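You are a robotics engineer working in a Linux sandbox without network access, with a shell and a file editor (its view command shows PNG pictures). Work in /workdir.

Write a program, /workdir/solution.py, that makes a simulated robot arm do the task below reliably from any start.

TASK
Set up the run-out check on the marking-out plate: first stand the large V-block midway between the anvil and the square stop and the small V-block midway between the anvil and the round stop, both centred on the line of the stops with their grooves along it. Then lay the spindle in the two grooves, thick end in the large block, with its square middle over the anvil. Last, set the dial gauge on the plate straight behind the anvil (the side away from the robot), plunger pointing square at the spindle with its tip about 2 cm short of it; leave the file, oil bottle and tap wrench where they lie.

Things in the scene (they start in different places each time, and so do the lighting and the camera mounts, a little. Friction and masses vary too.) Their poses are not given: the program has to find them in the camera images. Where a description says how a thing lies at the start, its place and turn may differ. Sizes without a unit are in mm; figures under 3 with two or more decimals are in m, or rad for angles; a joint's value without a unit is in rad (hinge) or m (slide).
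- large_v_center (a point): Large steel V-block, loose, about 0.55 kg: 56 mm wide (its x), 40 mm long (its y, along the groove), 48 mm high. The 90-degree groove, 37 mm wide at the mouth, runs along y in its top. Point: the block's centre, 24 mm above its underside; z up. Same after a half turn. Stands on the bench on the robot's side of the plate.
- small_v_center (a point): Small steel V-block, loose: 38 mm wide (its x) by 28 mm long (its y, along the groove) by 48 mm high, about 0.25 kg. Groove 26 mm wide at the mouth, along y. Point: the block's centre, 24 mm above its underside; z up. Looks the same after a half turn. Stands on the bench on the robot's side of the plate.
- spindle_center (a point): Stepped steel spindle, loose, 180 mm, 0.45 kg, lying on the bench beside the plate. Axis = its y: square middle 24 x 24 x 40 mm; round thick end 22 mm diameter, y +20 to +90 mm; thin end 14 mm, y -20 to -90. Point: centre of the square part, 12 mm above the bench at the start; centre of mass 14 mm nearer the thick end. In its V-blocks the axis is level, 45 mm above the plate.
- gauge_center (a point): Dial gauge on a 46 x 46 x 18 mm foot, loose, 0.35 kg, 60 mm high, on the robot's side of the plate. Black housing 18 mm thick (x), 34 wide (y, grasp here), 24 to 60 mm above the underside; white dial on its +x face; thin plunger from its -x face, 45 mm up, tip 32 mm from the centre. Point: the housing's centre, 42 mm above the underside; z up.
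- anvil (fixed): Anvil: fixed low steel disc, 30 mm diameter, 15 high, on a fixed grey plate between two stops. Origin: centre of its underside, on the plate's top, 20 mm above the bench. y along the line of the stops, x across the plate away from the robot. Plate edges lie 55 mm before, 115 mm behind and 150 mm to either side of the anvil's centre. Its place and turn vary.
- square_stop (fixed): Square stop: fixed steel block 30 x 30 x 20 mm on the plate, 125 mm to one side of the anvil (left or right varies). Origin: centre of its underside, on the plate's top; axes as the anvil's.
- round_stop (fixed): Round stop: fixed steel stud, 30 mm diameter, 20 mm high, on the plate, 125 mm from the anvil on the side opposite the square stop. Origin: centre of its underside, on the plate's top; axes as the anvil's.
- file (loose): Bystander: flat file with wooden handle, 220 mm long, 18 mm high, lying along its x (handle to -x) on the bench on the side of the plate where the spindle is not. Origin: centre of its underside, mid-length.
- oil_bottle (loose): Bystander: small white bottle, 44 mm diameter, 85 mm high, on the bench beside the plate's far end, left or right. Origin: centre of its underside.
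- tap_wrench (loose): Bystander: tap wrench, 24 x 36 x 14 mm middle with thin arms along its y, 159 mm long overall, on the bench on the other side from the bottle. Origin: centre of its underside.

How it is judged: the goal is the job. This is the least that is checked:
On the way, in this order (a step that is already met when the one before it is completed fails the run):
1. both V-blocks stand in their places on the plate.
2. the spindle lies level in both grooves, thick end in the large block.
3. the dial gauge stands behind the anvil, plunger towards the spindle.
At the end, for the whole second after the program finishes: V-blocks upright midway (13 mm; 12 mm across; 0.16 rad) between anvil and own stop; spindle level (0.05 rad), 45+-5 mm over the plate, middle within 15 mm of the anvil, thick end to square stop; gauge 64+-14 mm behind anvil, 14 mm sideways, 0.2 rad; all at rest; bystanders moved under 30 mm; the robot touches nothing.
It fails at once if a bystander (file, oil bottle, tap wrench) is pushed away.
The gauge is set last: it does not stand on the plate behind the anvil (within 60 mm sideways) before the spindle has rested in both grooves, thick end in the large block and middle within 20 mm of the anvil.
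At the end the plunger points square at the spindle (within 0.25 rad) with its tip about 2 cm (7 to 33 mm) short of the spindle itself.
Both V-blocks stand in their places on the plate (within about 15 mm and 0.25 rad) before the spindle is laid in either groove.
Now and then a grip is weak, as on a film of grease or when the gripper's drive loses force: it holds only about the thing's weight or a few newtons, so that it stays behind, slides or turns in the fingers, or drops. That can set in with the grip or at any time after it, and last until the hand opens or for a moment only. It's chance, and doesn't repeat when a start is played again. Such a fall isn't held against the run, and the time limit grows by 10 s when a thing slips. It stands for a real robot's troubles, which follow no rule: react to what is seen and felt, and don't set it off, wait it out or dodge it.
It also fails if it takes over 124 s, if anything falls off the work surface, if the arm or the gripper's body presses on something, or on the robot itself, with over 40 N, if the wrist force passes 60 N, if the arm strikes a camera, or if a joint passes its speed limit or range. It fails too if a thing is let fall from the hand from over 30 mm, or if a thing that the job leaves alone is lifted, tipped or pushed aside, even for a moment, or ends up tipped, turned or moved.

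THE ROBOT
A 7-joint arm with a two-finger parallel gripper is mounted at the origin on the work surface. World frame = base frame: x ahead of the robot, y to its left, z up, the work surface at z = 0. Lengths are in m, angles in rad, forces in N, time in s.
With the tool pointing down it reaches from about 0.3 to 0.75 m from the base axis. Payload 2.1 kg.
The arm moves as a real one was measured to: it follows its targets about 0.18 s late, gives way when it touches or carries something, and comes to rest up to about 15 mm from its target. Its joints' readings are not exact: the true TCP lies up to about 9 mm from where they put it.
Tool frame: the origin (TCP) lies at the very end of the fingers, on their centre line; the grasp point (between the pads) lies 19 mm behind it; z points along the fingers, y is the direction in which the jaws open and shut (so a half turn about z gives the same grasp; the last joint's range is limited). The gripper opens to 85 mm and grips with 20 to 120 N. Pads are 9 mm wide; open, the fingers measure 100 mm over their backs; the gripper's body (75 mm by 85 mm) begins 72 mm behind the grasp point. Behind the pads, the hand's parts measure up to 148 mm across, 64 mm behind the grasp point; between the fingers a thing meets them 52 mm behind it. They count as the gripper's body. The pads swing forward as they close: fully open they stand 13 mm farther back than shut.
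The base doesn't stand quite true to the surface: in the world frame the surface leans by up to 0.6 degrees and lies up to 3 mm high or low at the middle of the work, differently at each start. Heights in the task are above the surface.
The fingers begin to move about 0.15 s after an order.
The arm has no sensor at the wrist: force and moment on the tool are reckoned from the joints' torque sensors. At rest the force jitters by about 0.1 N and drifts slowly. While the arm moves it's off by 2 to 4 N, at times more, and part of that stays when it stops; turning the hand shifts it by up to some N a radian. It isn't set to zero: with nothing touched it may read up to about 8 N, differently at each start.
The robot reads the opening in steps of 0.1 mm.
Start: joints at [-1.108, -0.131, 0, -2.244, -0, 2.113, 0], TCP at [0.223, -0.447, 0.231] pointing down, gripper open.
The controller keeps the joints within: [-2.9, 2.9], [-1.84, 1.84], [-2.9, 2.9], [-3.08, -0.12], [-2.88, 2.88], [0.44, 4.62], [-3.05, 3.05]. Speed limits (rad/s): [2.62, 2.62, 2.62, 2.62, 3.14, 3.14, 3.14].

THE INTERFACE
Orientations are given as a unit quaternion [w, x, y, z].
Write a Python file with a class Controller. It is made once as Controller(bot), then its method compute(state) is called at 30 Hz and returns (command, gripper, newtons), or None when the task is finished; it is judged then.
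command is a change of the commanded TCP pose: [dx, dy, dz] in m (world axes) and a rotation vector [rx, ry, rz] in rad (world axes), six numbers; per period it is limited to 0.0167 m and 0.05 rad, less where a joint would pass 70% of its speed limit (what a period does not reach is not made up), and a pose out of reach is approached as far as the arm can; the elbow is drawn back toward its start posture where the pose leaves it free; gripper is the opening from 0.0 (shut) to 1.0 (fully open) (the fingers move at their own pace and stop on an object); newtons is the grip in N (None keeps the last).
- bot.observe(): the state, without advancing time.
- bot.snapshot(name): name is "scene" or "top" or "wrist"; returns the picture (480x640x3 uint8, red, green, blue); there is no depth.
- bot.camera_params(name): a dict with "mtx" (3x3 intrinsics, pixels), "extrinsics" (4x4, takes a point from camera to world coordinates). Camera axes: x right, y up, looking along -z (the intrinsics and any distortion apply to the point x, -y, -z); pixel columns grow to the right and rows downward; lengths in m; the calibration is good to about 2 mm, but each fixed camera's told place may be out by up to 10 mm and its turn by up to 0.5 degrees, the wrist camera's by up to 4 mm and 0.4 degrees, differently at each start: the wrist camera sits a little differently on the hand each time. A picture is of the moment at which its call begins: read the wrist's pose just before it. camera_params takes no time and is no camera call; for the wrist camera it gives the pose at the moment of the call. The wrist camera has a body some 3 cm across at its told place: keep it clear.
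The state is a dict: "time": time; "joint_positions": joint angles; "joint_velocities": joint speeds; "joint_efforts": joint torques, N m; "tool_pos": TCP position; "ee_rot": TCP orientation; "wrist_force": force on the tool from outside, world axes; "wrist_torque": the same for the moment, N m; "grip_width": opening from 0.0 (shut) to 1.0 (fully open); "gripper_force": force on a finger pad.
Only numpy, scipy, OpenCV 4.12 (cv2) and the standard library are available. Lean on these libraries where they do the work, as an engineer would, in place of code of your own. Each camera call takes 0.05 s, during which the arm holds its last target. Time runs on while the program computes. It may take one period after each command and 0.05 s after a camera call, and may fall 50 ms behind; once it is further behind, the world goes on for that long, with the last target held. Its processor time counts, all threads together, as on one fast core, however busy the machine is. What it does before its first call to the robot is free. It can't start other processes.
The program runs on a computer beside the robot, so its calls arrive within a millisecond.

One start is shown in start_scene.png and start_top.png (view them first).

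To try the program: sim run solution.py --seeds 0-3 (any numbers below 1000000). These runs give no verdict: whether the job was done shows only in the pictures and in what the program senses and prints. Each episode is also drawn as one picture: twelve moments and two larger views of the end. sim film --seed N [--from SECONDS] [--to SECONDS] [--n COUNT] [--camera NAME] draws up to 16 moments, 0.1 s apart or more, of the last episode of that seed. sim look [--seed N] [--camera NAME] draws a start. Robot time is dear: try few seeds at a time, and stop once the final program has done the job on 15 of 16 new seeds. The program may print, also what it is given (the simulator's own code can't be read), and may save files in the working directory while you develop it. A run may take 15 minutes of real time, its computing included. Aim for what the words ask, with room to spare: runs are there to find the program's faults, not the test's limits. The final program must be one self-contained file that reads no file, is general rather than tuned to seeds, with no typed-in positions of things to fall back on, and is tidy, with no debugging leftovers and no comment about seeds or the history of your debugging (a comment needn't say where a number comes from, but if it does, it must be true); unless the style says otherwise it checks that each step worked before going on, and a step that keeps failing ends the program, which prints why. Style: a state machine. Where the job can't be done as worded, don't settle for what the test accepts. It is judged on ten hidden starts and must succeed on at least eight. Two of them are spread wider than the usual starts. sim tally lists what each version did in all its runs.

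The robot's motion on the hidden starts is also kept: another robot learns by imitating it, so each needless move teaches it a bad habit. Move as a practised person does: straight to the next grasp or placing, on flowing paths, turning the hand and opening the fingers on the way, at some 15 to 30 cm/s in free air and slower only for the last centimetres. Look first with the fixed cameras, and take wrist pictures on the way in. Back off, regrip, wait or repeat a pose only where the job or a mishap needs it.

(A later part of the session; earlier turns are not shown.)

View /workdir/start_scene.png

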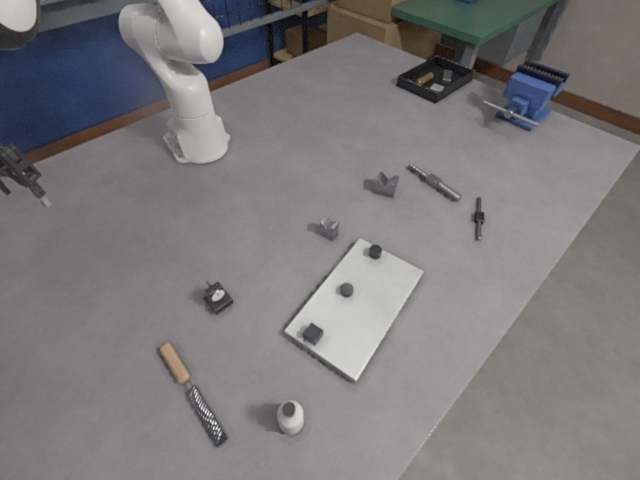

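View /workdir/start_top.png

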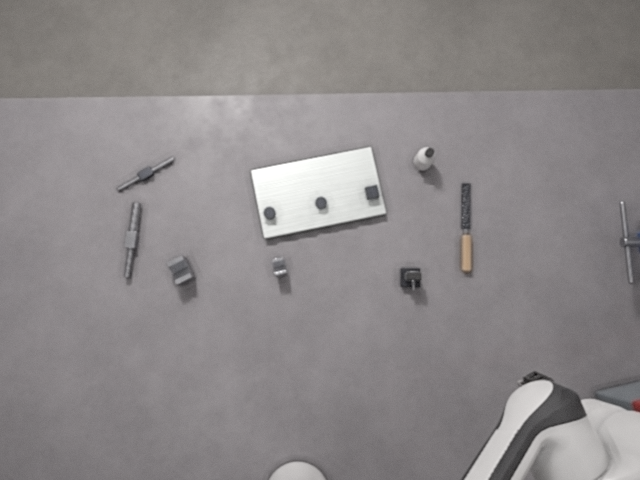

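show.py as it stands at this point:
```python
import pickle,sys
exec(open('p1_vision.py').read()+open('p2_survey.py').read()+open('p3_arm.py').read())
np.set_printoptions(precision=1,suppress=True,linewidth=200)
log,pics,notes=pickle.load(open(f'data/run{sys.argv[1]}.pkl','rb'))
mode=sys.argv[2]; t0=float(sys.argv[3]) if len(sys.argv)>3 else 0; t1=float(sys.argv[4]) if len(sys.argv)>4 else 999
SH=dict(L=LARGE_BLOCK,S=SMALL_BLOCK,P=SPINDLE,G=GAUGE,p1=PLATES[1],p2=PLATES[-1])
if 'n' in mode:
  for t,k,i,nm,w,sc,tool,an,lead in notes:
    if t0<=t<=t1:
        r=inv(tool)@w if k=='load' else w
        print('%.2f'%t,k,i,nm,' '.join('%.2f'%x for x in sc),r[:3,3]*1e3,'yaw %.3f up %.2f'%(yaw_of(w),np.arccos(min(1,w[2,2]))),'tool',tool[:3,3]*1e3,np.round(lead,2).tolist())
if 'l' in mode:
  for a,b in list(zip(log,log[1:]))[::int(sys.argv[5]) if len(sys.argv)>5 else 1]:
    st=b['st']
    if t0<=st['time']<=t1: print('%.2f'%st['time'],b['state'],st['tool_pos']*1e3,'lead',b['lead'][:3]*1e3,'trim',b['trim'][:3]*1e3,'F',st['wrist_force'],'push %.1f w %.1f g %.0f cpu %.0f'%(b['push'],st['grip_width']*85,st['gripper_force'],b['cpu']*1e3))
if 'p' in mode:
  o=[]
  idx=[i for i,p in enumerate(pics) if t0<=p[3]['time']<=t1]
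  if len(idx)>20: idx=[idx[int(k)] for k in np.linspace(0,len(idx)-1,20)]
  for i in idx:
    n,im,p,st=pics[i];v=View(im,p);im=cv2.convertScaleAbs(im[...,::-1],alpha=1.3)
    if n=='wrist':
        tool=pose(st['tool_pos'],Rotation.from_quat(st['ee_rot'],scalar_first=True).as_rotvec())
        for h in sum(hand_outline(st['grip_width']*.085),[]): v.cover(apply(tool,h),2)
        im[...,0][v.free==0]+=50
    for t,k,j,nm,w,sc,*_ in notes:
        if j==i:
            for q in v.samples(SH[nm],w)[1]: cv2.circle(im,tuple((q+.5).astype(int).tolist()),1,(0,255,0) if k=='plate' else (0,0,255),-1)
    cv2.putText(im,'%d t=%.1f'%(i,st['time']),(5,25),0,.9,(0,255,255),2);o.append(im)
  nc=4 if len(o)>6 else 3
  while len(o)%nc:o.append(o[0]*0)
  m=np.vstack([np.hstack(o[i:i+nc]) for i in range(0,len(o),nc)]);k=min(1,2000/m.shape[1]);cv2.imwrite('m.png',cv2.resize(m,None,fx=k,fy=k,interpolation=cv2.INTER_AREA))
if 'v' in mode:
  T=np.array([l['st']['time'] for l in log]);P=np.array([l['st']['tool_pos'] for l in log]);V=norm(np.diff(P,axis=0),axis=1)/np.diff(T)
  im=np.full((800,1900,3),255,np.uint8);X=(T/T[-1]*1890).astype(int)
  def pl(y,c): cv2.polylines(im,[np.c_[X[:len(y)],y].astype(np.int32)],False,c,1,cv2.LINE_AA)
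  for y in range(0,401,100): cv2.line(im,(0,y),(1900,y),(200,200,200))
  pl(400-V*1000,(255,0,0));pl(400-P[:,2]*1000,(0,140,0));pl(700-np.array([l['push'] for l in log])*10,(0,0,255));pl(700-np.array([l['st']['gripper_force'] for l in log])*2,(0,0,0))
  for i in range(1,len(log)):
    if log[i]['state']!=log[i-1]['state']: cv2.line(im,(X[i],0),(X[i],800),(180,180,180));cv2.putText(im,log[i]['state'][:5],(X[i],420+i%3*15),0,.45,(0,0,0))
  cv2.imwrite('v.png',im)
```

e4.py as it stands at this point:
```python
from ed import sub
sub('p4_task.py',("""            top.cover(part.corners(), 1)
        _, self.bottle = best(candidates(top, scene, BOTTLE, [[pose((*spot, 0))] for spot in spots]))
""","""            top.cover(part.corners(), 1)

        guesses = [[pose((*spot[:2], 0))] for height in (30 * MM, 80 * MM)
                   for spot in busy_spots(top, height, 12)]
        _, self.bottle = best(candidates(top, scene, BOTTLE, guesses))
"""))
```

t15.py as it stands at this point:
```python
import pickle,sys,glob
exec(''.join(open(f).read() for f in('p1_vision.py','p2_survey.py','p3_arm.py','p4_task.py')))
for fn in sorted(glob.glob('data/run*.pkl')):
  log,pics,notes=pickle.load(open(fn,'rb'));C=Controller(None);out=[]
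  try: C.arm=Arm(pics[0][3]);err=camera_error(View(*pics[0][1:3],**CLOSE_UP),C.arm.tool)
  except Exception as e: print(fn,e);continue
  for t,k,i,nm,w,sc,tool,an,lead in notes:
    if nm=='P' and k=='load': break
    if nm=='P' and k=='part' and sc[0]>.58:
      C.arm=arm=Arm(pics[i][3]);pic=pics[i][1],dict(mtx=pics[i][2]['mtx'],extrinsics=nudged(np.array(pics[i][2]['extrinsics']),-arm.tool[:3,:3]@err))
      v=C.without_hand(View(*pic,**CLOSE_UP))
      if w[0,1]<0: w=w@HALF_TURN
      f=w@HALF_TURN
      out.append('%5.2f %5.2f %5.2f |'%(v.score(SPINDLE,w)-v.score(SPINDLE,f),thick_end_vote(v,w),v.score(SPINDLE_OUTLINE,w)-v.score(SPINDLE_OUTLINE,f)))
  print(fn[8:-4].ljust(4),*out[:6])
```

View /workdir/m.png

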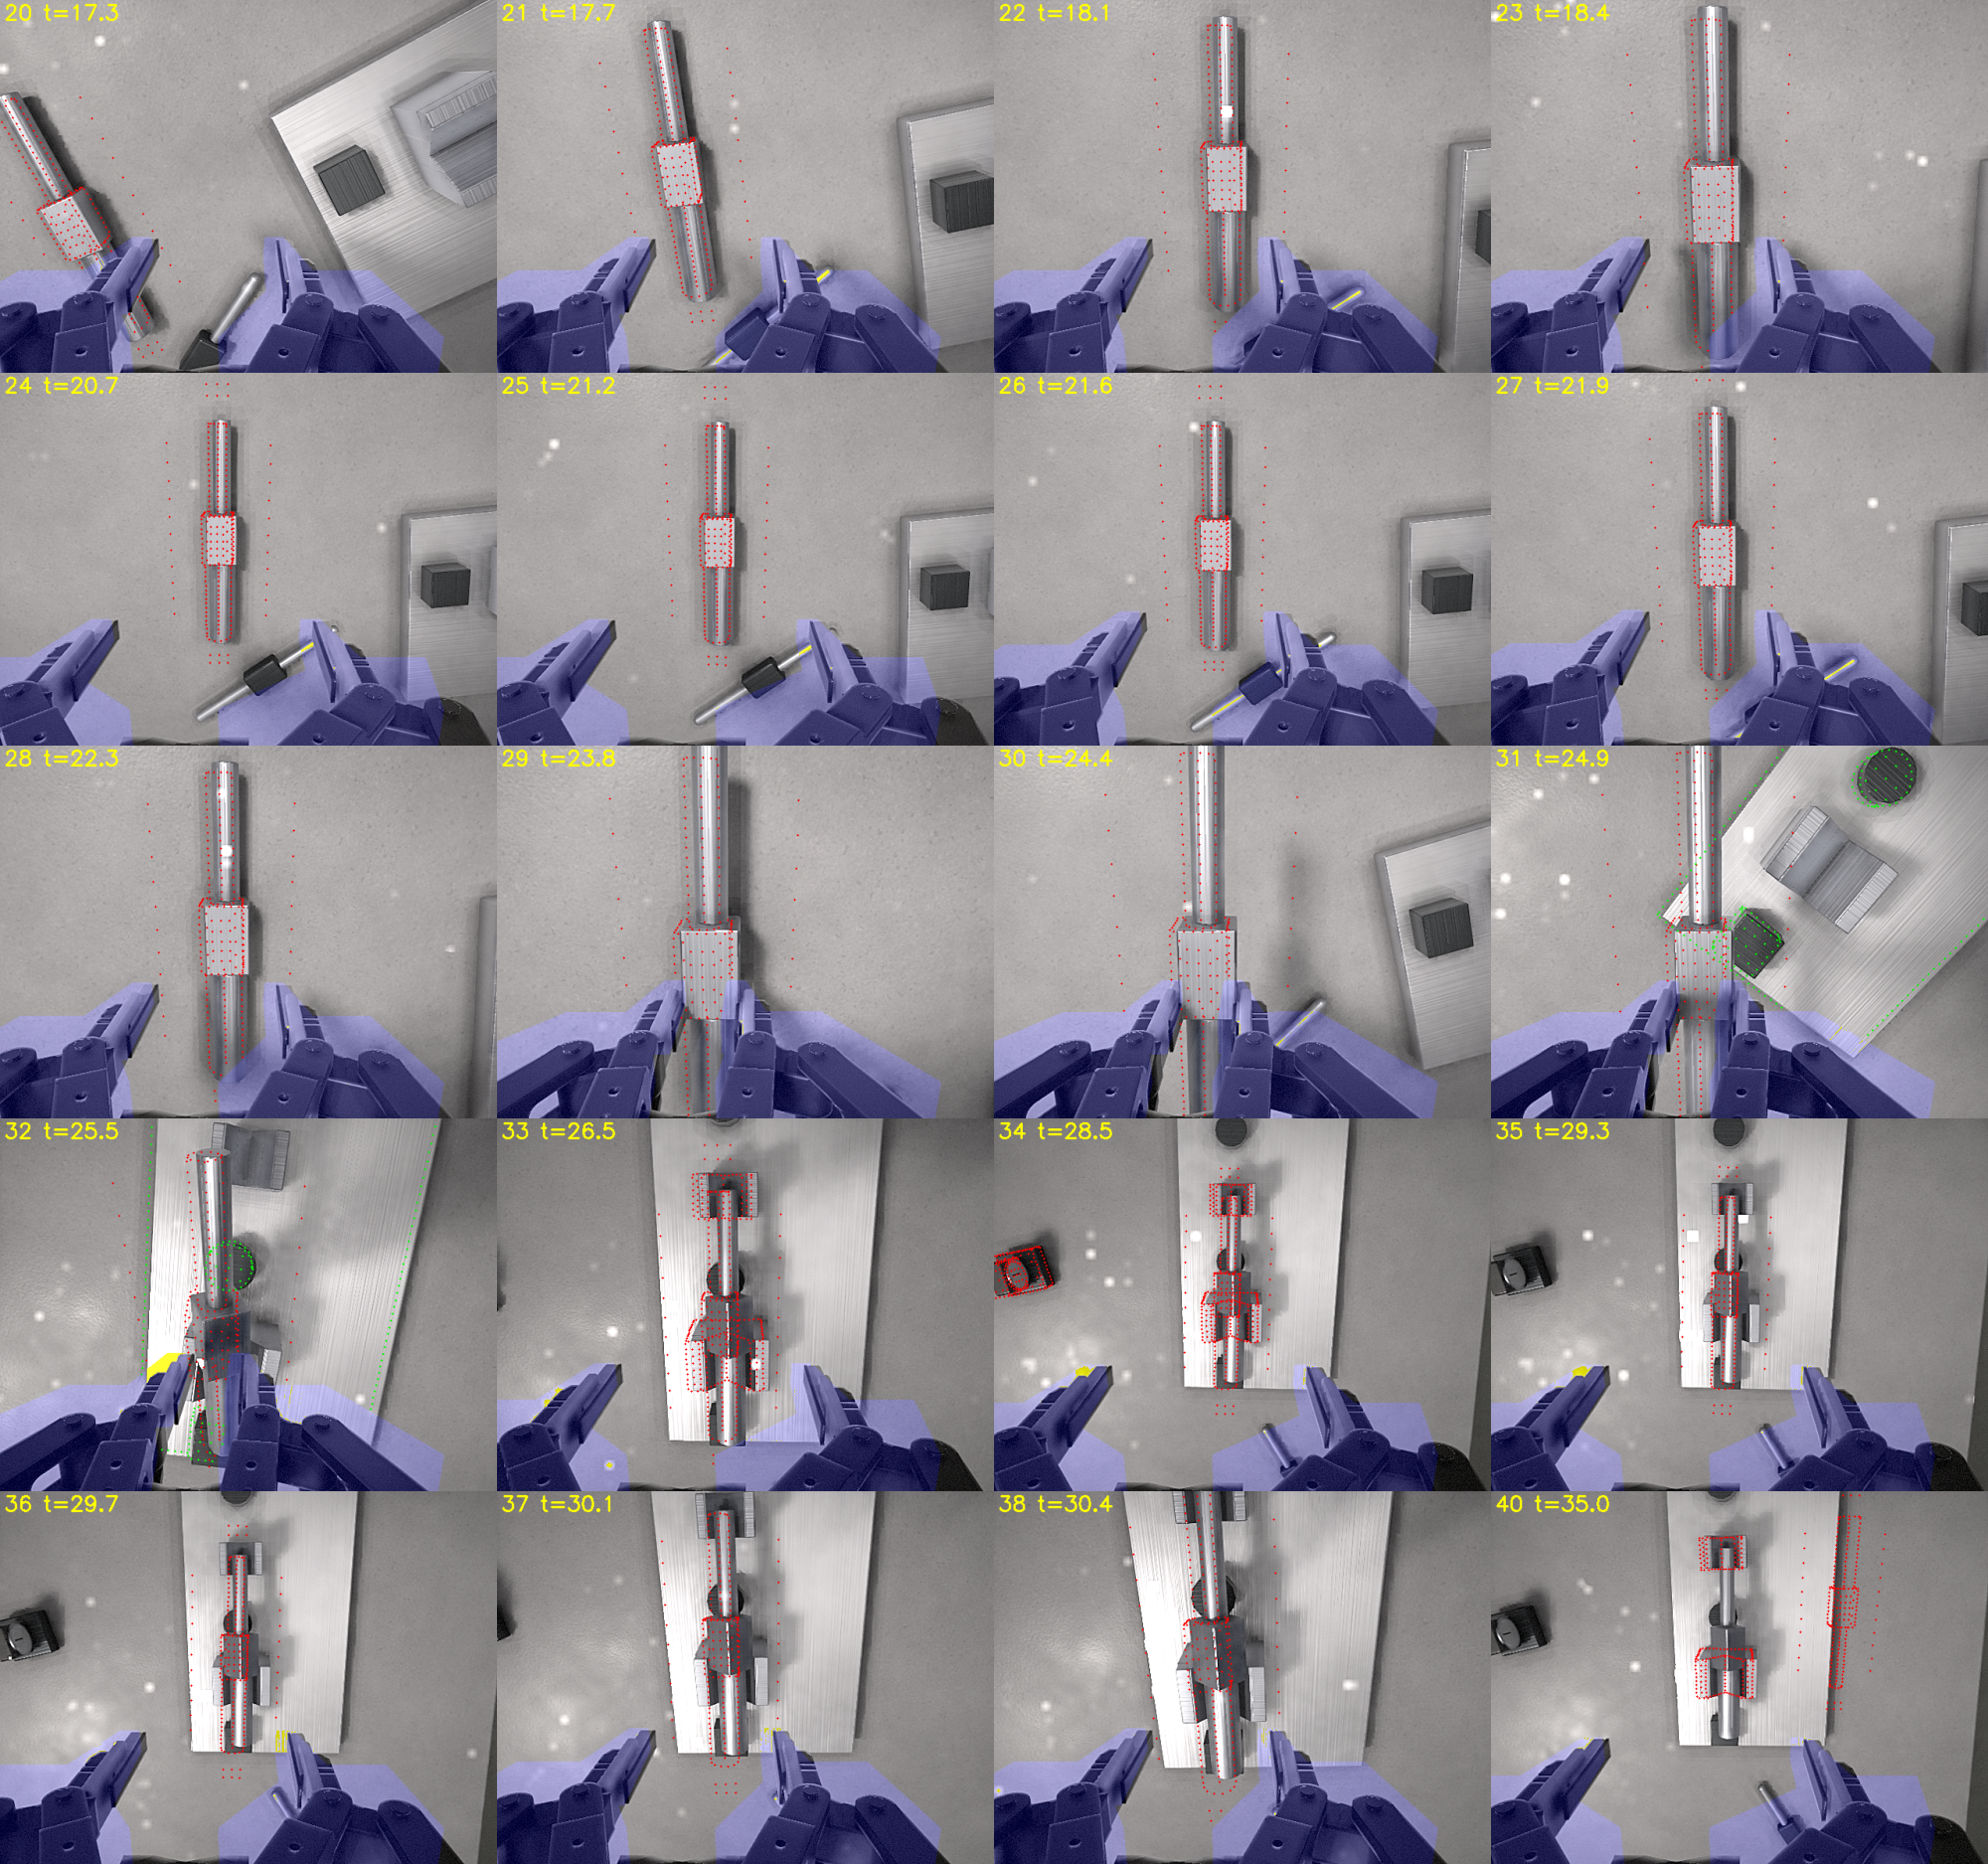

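```bash
cd /workdir; export OMP_NUM_THREADS=1; python3 show.py 109 n 0 17 | cut -c1-110; python3 show.py 109 l 22.6 23.9 | cut -c1-200;  cat > t16.py <<'EOF'
import pickle,sys,glob
exec(''.join(open(f).read() for f in('p1_vision.py','p2_survey.py','p3_arm.py','p4_task.py')))
np.set_printoptions(precision=1,suppress=True,linewidth=200)
for fn in sorted(glob.glob('data/run*.pkl')):
  log,pics,notes=pickle.load(open(fn,'rb'));arm=Arm(pics[0][3]);err=camera_error(View(*pics[0][1:3],**CLOSE_UP),arm.tool)
  out=[]
  for nm in 'LSPG':
    z=[(inv(n[6])@n[4])[2,3]*1e3 for n in notes if n[1]=='load' and n[3]==nm][:4]
    out.append(np.median(z) if z else np.nan)
  rel=[]
  for a,b in zip(log,log[1:]):
    if a['state']=='set_down' and b['state']=='release': rel.append('%s%.0f(%.0f)'%(b['part'][:2],b['st']['tool_pos'][2]*1e3-[n for n in notes if n[0]<b['st']['time']][-1][7][2,3]*1e3,b['push']))
  print(fn[8:-4].ljust(4),err*1e3,np.array(out),*rel[:5])
EOF
python3 t16.py
```

```text
4.04 part 3 L 0.89 [505.3  62.3  22.1] yaw 0.026 up 0.00 tool [453.3 -30.  115.3] [0.0, 0.0, 0.41, 0.0]
4.39 part 4 L 0.85 [506.1  62.4  23. ] yaw 0.020 up 0.00 tool [485.6  34.1  97. ] [0.0, 0.0, 0.41, 0.0]
4.78 part 5 L 0.86 [506.2  62.2  22.5] yaw 0.014 up 0.00 tool [505.   62.2  83.6] [0.0, 0.0, 0.41, 0.0]
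6.42 load 6 L 0.64 0.64 0.67 [ -2.3   0.4 -10.5] yaw -0.001 up 0.00 tool [506.5  60.8  41.5] [0.0, 0.0, 0.41, 
7.01 load 7 L 0.69 0.69 0.74 [ -2.6   0.1 -11.5] yaw -0.018 up 0.01 tool [567.7  -5.3  76.4] [0.0, 0.0, 0.41, 
7.59 load 8 L 0.69 0.69 0.71 [ -2.9  -0.  -12. ] yaw -0.063 up 0.00 tool [ 652.4 -106.6   74.9] [0.0, 0.0, 0.4
7.59 plate 8 p2 0.60 [675.5 -63.7  24.6] yaw -0.064 up 0.00 tool [ 652.4 -106.6   74.9] [0.0, 0.0, 0.41, 0.0]
8.18 load 9 L 0.63 0.63 0.64 [ -2.7   0.1 -11.8] yaw -0.063 up 0.00 tool [ 669.8 -128.5   61.7] [0.0, 0.0, 0.4
8.18 plate 9 p2 0.57 [674.9 -63.6  25.3] yaw -0.046 up 0.00 tool [ 669.8 -128.5   61.7] [0.0, 0.0, 0.41, 0.0]
9.43 part 10 L 0.72 [ 671.8 -125.6   50.5] yaw -0.042 up 0.00 tool [ 671.1 -128.2   38.6] [0.0, 0.0, 0.41, 0.0
10.28 part 11 S 0.77 [ 554.5 -283.2   25.2] yaw 0.457 up 0.00 tool [ 594.5 -227.8   97.9] [0.0, 0.0, 0.41, 0.0
10.66 part 12 S 0.79 [ 554.7 -281.1   25.2] yaw 0.451 up 0.00 tool [ 562.  -271.3   97. ] [0.0, 0.0, 0.41, 0.0
11.04 part 13 S 0.72 [ 554.8 -279.1   28.2] yaw 0.460 up 0.00 tool [ 555.6 -283.3   71.7] [0.0, 0.0, 0.41, 0.0
12.49 load 14 S 0.60 0.60 0.67 [-1.4  0.  -9.8] yaw 0.456 up 0.00 tool [ 555.2 -278.7   46.2] [0.0, 0.0, 0.41,
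13.04 load 15 S 0.58 0.58 0.67 [ -1.6   0.  -10.2] yaw 0.384 up 0.01 tool [ 568.7 -242.   115. ] [0.0, 0.0, 0.
13.04 plate 15 p2 0.57 [672.7 -64.   24.4] yaw -0.054 up 0.00 tool [ 568.7 -242.   115. ] [0.0, 0.0, 0.41, 0.0
13.62 load 16 S 0.64 0.64 0.72 [ -1.6   0.1 -10. ] yaw 0.160 up 0.00 tool [ 630.9 -109.6  107.1] [0.0, 0.0, 0.
13.62 plate 16 p2 0.62 [675.6 -64.3  25.6] yaw -0.057 up 0.00 tool [ 630.9 -109.6  107.1] [0.0, 0.0, 0.41, 0.0
14.18 load 17 S 0.70 0.70 0.78 [-1.4  0.1 -9.8] yaw -0.025 up 0.01 tool [672.7 -12.2 108.5] [0.0, 0.0, 0.41, 0
14.18 plate 17 p2 0.70 [677.5 -64.6  24.5] yaw -0.057 up 0.00 tool [672.7 -12.2 108.5] [0.0, 0.0, 0.41, 0.0]
14.76 load 18 S 0.67 0.67 0.74 [-1.5  0.1 -9.9] yaw -0.061 up 0.01 tool [680.1  -3.2  61.3] [0.0, 0.0, 0.41, 0
14.76 plate 18 p2 0.64 [676.7 -64.   24.7] yaw -0.063 up 0.00 tool [680.1  -3.2  61.3] [0.0, 0.0, 0.41, 0.0]
15.97 part 19 S 0.70 [682.7  -0.9  49.2] yaw -0.077 up 0.00 tool [682.5  -3.1  38.6] [0.0, 0.0, 0.41, 0.0]
22.61 reach [ 614.4 -365.2   30. ] lead [ 614.3 -363.     6. ] trim [ 0.3  1.1 -0.2] F [-0.8 -1.1 -1.4] push -0.2 w 54.0 g 0 cpu 0
22.64 reach [ 614.4 -364.9   26.3] lead [ 614.3 -363.     6. ] trim [ 0.2  1.1 -0.2] F [-0.5 -0.9 -0.9] push 0.3 w 54.0 g 0 cpu 1
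22.68 reach [ 614.4 -364.7   22.8] lead [ 614.3 -363.     6. ] trim [ 0.1  1.1 -0.2] F [ 0.1 -0.8 -1.5] push -0.3 w 54.0 g 0 cpu 0
22.71 reach [ 614.3 -364.4   19.6] lead [ 614.3 -363.     6. ] trim [ 0.1  1.1 -0.1] F [-0.8 -0.7 -1.4] push -0.2 w 54.0 g 0 cpu 0
22.74 reach [ 614.3 -364.2   16.7] lead [ 614.3 -363.     6. ] trim [0.1 1.1 0. ] F [-0.5 -0.5 -1.3] push -0.1 w 54.0 g 0 cpu 0
22.77 reach [ 614.3 -364.    14.1] lead [ 614.3 -363.     6. ] trim [0.  1.1 0.2] F [-0.2 -0.5 -0.6] push 0.5 w 54.0 g 0 cpu 0
22.81 grip [ 614.3 -363.7   12. ] lead [ 614.3 -363.     6. ] trim [-0.   1.1  0.4] F [-0.4 -1.4 -0.9] push 0.3 w 54.0 g 0 cpu 3
22.84 grip [ 614.3 -363.5   10.1] lead [ 614.3 -363.     6. ] trim [-0.   1.1  0.5] F [-0.2 -1.1 -0.8] push 0.3 w 54.0 g 0 cpu 0
22.88 grip [ 614.4 -363.4    8.7] lead [ 614.3 -363.     6. ] trim [-0.   1.1  0.5] F [-4.1  0.  15.8] push 17.1 w 54.0 g 11 cpu 0
22.91 grip [ 614.5 -363.7    9. ] lead [ 614.3 -363.     6. ] trim [-0.1  1.1  0.6] F [-1.3 -1.1 -0.3] push 0.8 w 54.0 g 0 cpu 1
22.94 grip [ 615.  -363.8    9.3] lead [ 614.3 -363.     6. ] trim [-0.1  1.1  0.6] F [-0.8 -1.  -0.9] push 0.2 w 54.0 g 0 cpu 0
22.98 grip [ 615.1 -363.8    9.2] lead [ 614.3 -363.     6. ] trim [-0.1  1.1  0.6] F [-1.5 -1.7 -0. ] push 1.2 w 52.7 g 1 cpu 0
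23.01 grip [ 614.8 -365.5    9.7] lead [ 614.3 -363.     6. ] trim [-0.2  1.2  0.5] F [-1.7 -3.6 -0.2] push 1.1 w 48.2 g 1 cpu 1
23.04 grip [ 614.4 -367.1   10.3] lead [ 614.3 -363.     6. ] trim [-0.2  1.2  0.5] F [-1.2 -5.1  1.6] push 2.7 w 43.2 g 3 cpu 0
23.07 grip [ 614.2 -368.9   10.9] lead [ 614.3 -363.     6. ] trim [-0.2  1.2  0.5] F [-0.3 -3.8  0. ] push 1.0 w 38.2 g 2 cpu 0
23.11 grip [ 614.1 -369.6   11.4] lead [ 614.3 -363.     6. ] trim [-0.2  1.2  0.5] F [-0.8 -2.9  0.2] push 1.2 w 33.3 g 2 cpu 1
23.14 grip [ 614.  -370.2   11.8] lead [ 614.3 -363.     6. ] trim [-0.2  1.2  0.5] F [-0.7 -3.8  0.8] push 1.7 w 28.3 g 2 cpu 0
23.18 grip [ 614.  -370.4   12.1] lead [ 614.3 -363.     6. ] trim [-0.2  1.2  0.5] F [-3.2 -6.3  4.8] push 5.7 w 23.4 g 12 cpu 0
23.21 grip [ 614.  -370.7   12.6] lead [ 614.3 -363.     6. ] trim [-0.2  1.2  0.5] F [-0.2 -1.5 -5.6] push -4.7 w 21.4 g 60 cpu 0
23.24 carry [ 614.2 -370.4   12.5] lead [ 614.3 -363.    12. ] trim [-0.1  1.6  0.1] F [-1.3 -2.8  0.1] push 1.0 w 21.4 g 61 cpu 2
23.27 carry [ 614.3 -370.1   12.5] lead [ 614.3 -363.    18. ] trim [-0.2  2.  -0.2] F [-1.1 -2.4  0.4] push 1.2 w 21.4 g 61 cpu 0
23.31 carry [ 614.5 -369.8   12.5] lead [ 614.3 -363.    24. ] trim [-0.2  2.4 -0.6] F [-1.  -1.9 -0. ] push 0.7 w 21.4 g 61 cpu 0
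23.34 carry [ 614.8 -369.4   12.5] lead [ 614.3 -363.    30. ] trim [-0.2  2.7 -0.9] F [-1.2 -2.1 -0.1] push 0.6 w 21.4 g 61 cpu 0
23.38 carry [ 615.  -369.    12.6] lead [ 614.3 -363.    36. ] trim [-0.2  3.  -1.3] F [-1.3 -2.2  0. ] push 0.7 w 21.4 g 61 cpu 1
23.41 carry [ 615.3 -368.5   12.5] lead [ 614.3 -363.    42. ] trim [-0.3  3.3 -1.6] F [-1.5 -2.3  0.1] push 0.6 w 21.4 g 61 cpu 2
23.44 carry [ 615.6 -368.    12.6] lead [ 614.3 -363.    48. ] trim [-0.4  3.6 -2. ] F [-1.8 -2.6 -1.4] push -1.0 w 21.4 g 61 cpu 0
23.48 carry [ 615.9 -367.6   12.7] lead [ 614.3 -363.    54. ] trim [-0.4  3.9 -2.4] F [-1.2 -2.7 -3.1] push -2.7 w 21.4 g 61 cpu 1
23.51 carry [ 616.1 -367.    12.8] lead [ 614.3 -363.    60. ] trim [-0.5  4.1 -2.7] F [-1.  -2.8 -4.9] push -4.6 w 21.4 g 61 cpu 0
23.54 carry [ 616.1 -366.3   12.8] lead [ 614.3 -363.    66. ] trim [-0.6  4.3 -3. ] F [-1.  -2.6 -6.4] push -6.1 w 21.4 g 60 cpu 1
23.57 carry [ 615.9 -365.4   12.9] lead [ 614.3 -363.    72. ] trim [-0.7  4.4 -3.3] F [-0.1 -2.5 -7.2] push -6.9 w 21.4 g 60 cpu 1
23.61 carry [ 615.5 -364.4   13.1] lead [ 614.3 -363.    78. ] trim [-0.8  4.5 -3.5] F [-0.1 -2.3 -7.7] push -7.5 w 21.4 g 60 cpu 1
23.64 carry [ 614.9 -363.3   13.5] lead [ 614.3 -363.    84. ] trim [-0.8  4.5 -3.6] F [ 0.2 -1.7 -9.1] push -9.1 w 21.4 g 60 cpu 0
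23.68 carry [ 614.4 -362.5   14.5] lead [ 614.3 -363.    90. ] trim [-0.8  4.4 -3.5] F [-0.2 -1.6 -9.5] push -9.5 w 21.4 g 60 cpu 0
23.71 carry [ 613.8 -361.7   16.2] lead [ 614.3 -363.    96. ] trim [-0.8  4.4 -3.4] F [ -0.5  -1.6 -10. ] push -9.9 w 21.4 g 60 cpu 0
23.74 carry [ 613.4 -361.2   18.8] lead [ 614.3 -363.   102. ] trim [-0.8  4.3 -3.1] F [ -0.4  -1.2 -10.2] push -10.2 w 21.4 g 60 cpu 0
23.77 carry [ 613.1 -360.9   22.3] lead [ 614.3 -363.   106.8] trim [-0.7  4.2 -2.8] F [-1.  -1.2 -9.5] push -9.4 w 21.4 g 60 cpu 1
23.81 carry [ 612.9 -360.8   26.7] lead [ 615.9 -355.5  106.8] trim [-0.6  4.1 -2.3] F [ -0.4  -0.4 -10. ] push -9.9 w 21.4 g 60 cpu 52
23.89 carry [ 613.  -361.    41.4] lead [ 619.9 -336.9  106.8] trim [-0.5  3.8 -1.2] F [-0.8 -1.3 -8.6] push -8.5 w 21.4 g 60 cpu 0
0    [ 0. -0. -0.] [-13.1 -14.8  -6.5 -11.1] la12(18) sm9(5) sp38(4) di27(14)
1    [ 1.7  2.4 -1.9] [-12.5 -13.9  -5.9 -12.9] la13(16) sm10(10) sp40(5) di26(15)
100  [ 2.4  0.3 -4. ] [-10.6  -9.7  -5.3 -12.8] la14(10) sm13(4) sp41(4) di27(5)
101  [ 1.7 -0.6 -2.8] [-10.6 -12.8  -5.2 -13. ] la13(4) sm9(5) sp40(4) di25(5)
102  [-1.6  0.4  0.4] [-10.5 -12.5  -2.7 -13.7] la15(8) sm10(6) sp40(4) di25(11)
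103  [ 1.7 -1.9 -2.4] [ -9.3 -10.3  -3.7 -10.5] la14(6) sm13(4) sp37(4) di28(23)
104  [ 1.7  0.9 -2.2] [-12.2 -12.4  -5.1 -12. ] la12(19) sm-16(8) sm-9(6) sm10(6) sp39(4)
105  [-0.7 -3.9 -2.3] [-10.8 -10.8  -3.9 -13.8] la16(13) sm16(11) sp39(5) di25(13)
106  [-0.6 -0.6 -2.3] [-11.2 -11.   -5.6 -13.9] la15(9) sm13(12) sp40(4) di26(18)
107  [ 0.  -1.4  0.1] [-10.7 -13.7  -6.2 -13.2] la14(10) sm10(20) sp40(4) di25(8)
108  [2.5 0.3 0.5] [-13.   -8.1  -4.3   nan] la16(11) sm15(10)
109  [-1.3 -3.8 -2.5] [-11.6  -9.9  -1.1   nan] la12(4) sm13(4)
110  [ 1.9 -0.2 -2.8] [ -7.9 -12.4  -5.  -14.6] la12(6) sm8(6) sp43(5) sp-15(6) la14(4)
2    [ 2.7 -0.7  0.5] [-10.5  -9.8  -4.3 -15.6] la13(4) sm16(4) sp42(15) di30(11)
3    [-0.5 -0.4 -2.9] [-10.7  -9.5  -5.7 -10.9] la12(4) sm15(11) sp39(4) di30(15)
4    [-3.  -2.3 -2.3] [-10.1 -10.8  -1.8 -11.3] la12(4) sm12(10) sp40(5) di28(11)
5    [-3.5 -1.5  0.8] [-12.1 -12.5  -3.4 -13. ] la12(15) sm-12(8) sm3(0) sm-11(22) sm-1(0)
6    [ 0.2 -1.6 -3.5] [-11.  -13.2  -4.5 -10.5] la-12(10) la2(10) la13(12) sm11(15) sp36(6)
7    [ 0.2  0.8 -3.7] [ -9.7  -9.2  -3.8 -14. ] la21(5) sm15(4) sm13(4) sp38(4) di22(8)
8    [ 0.7  1.2 -2.2] [-11.3 -11.9  -4.7 -12.2] la14(15) sm-15(7) sm-6(8) sm12(4) sp44(7)
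```

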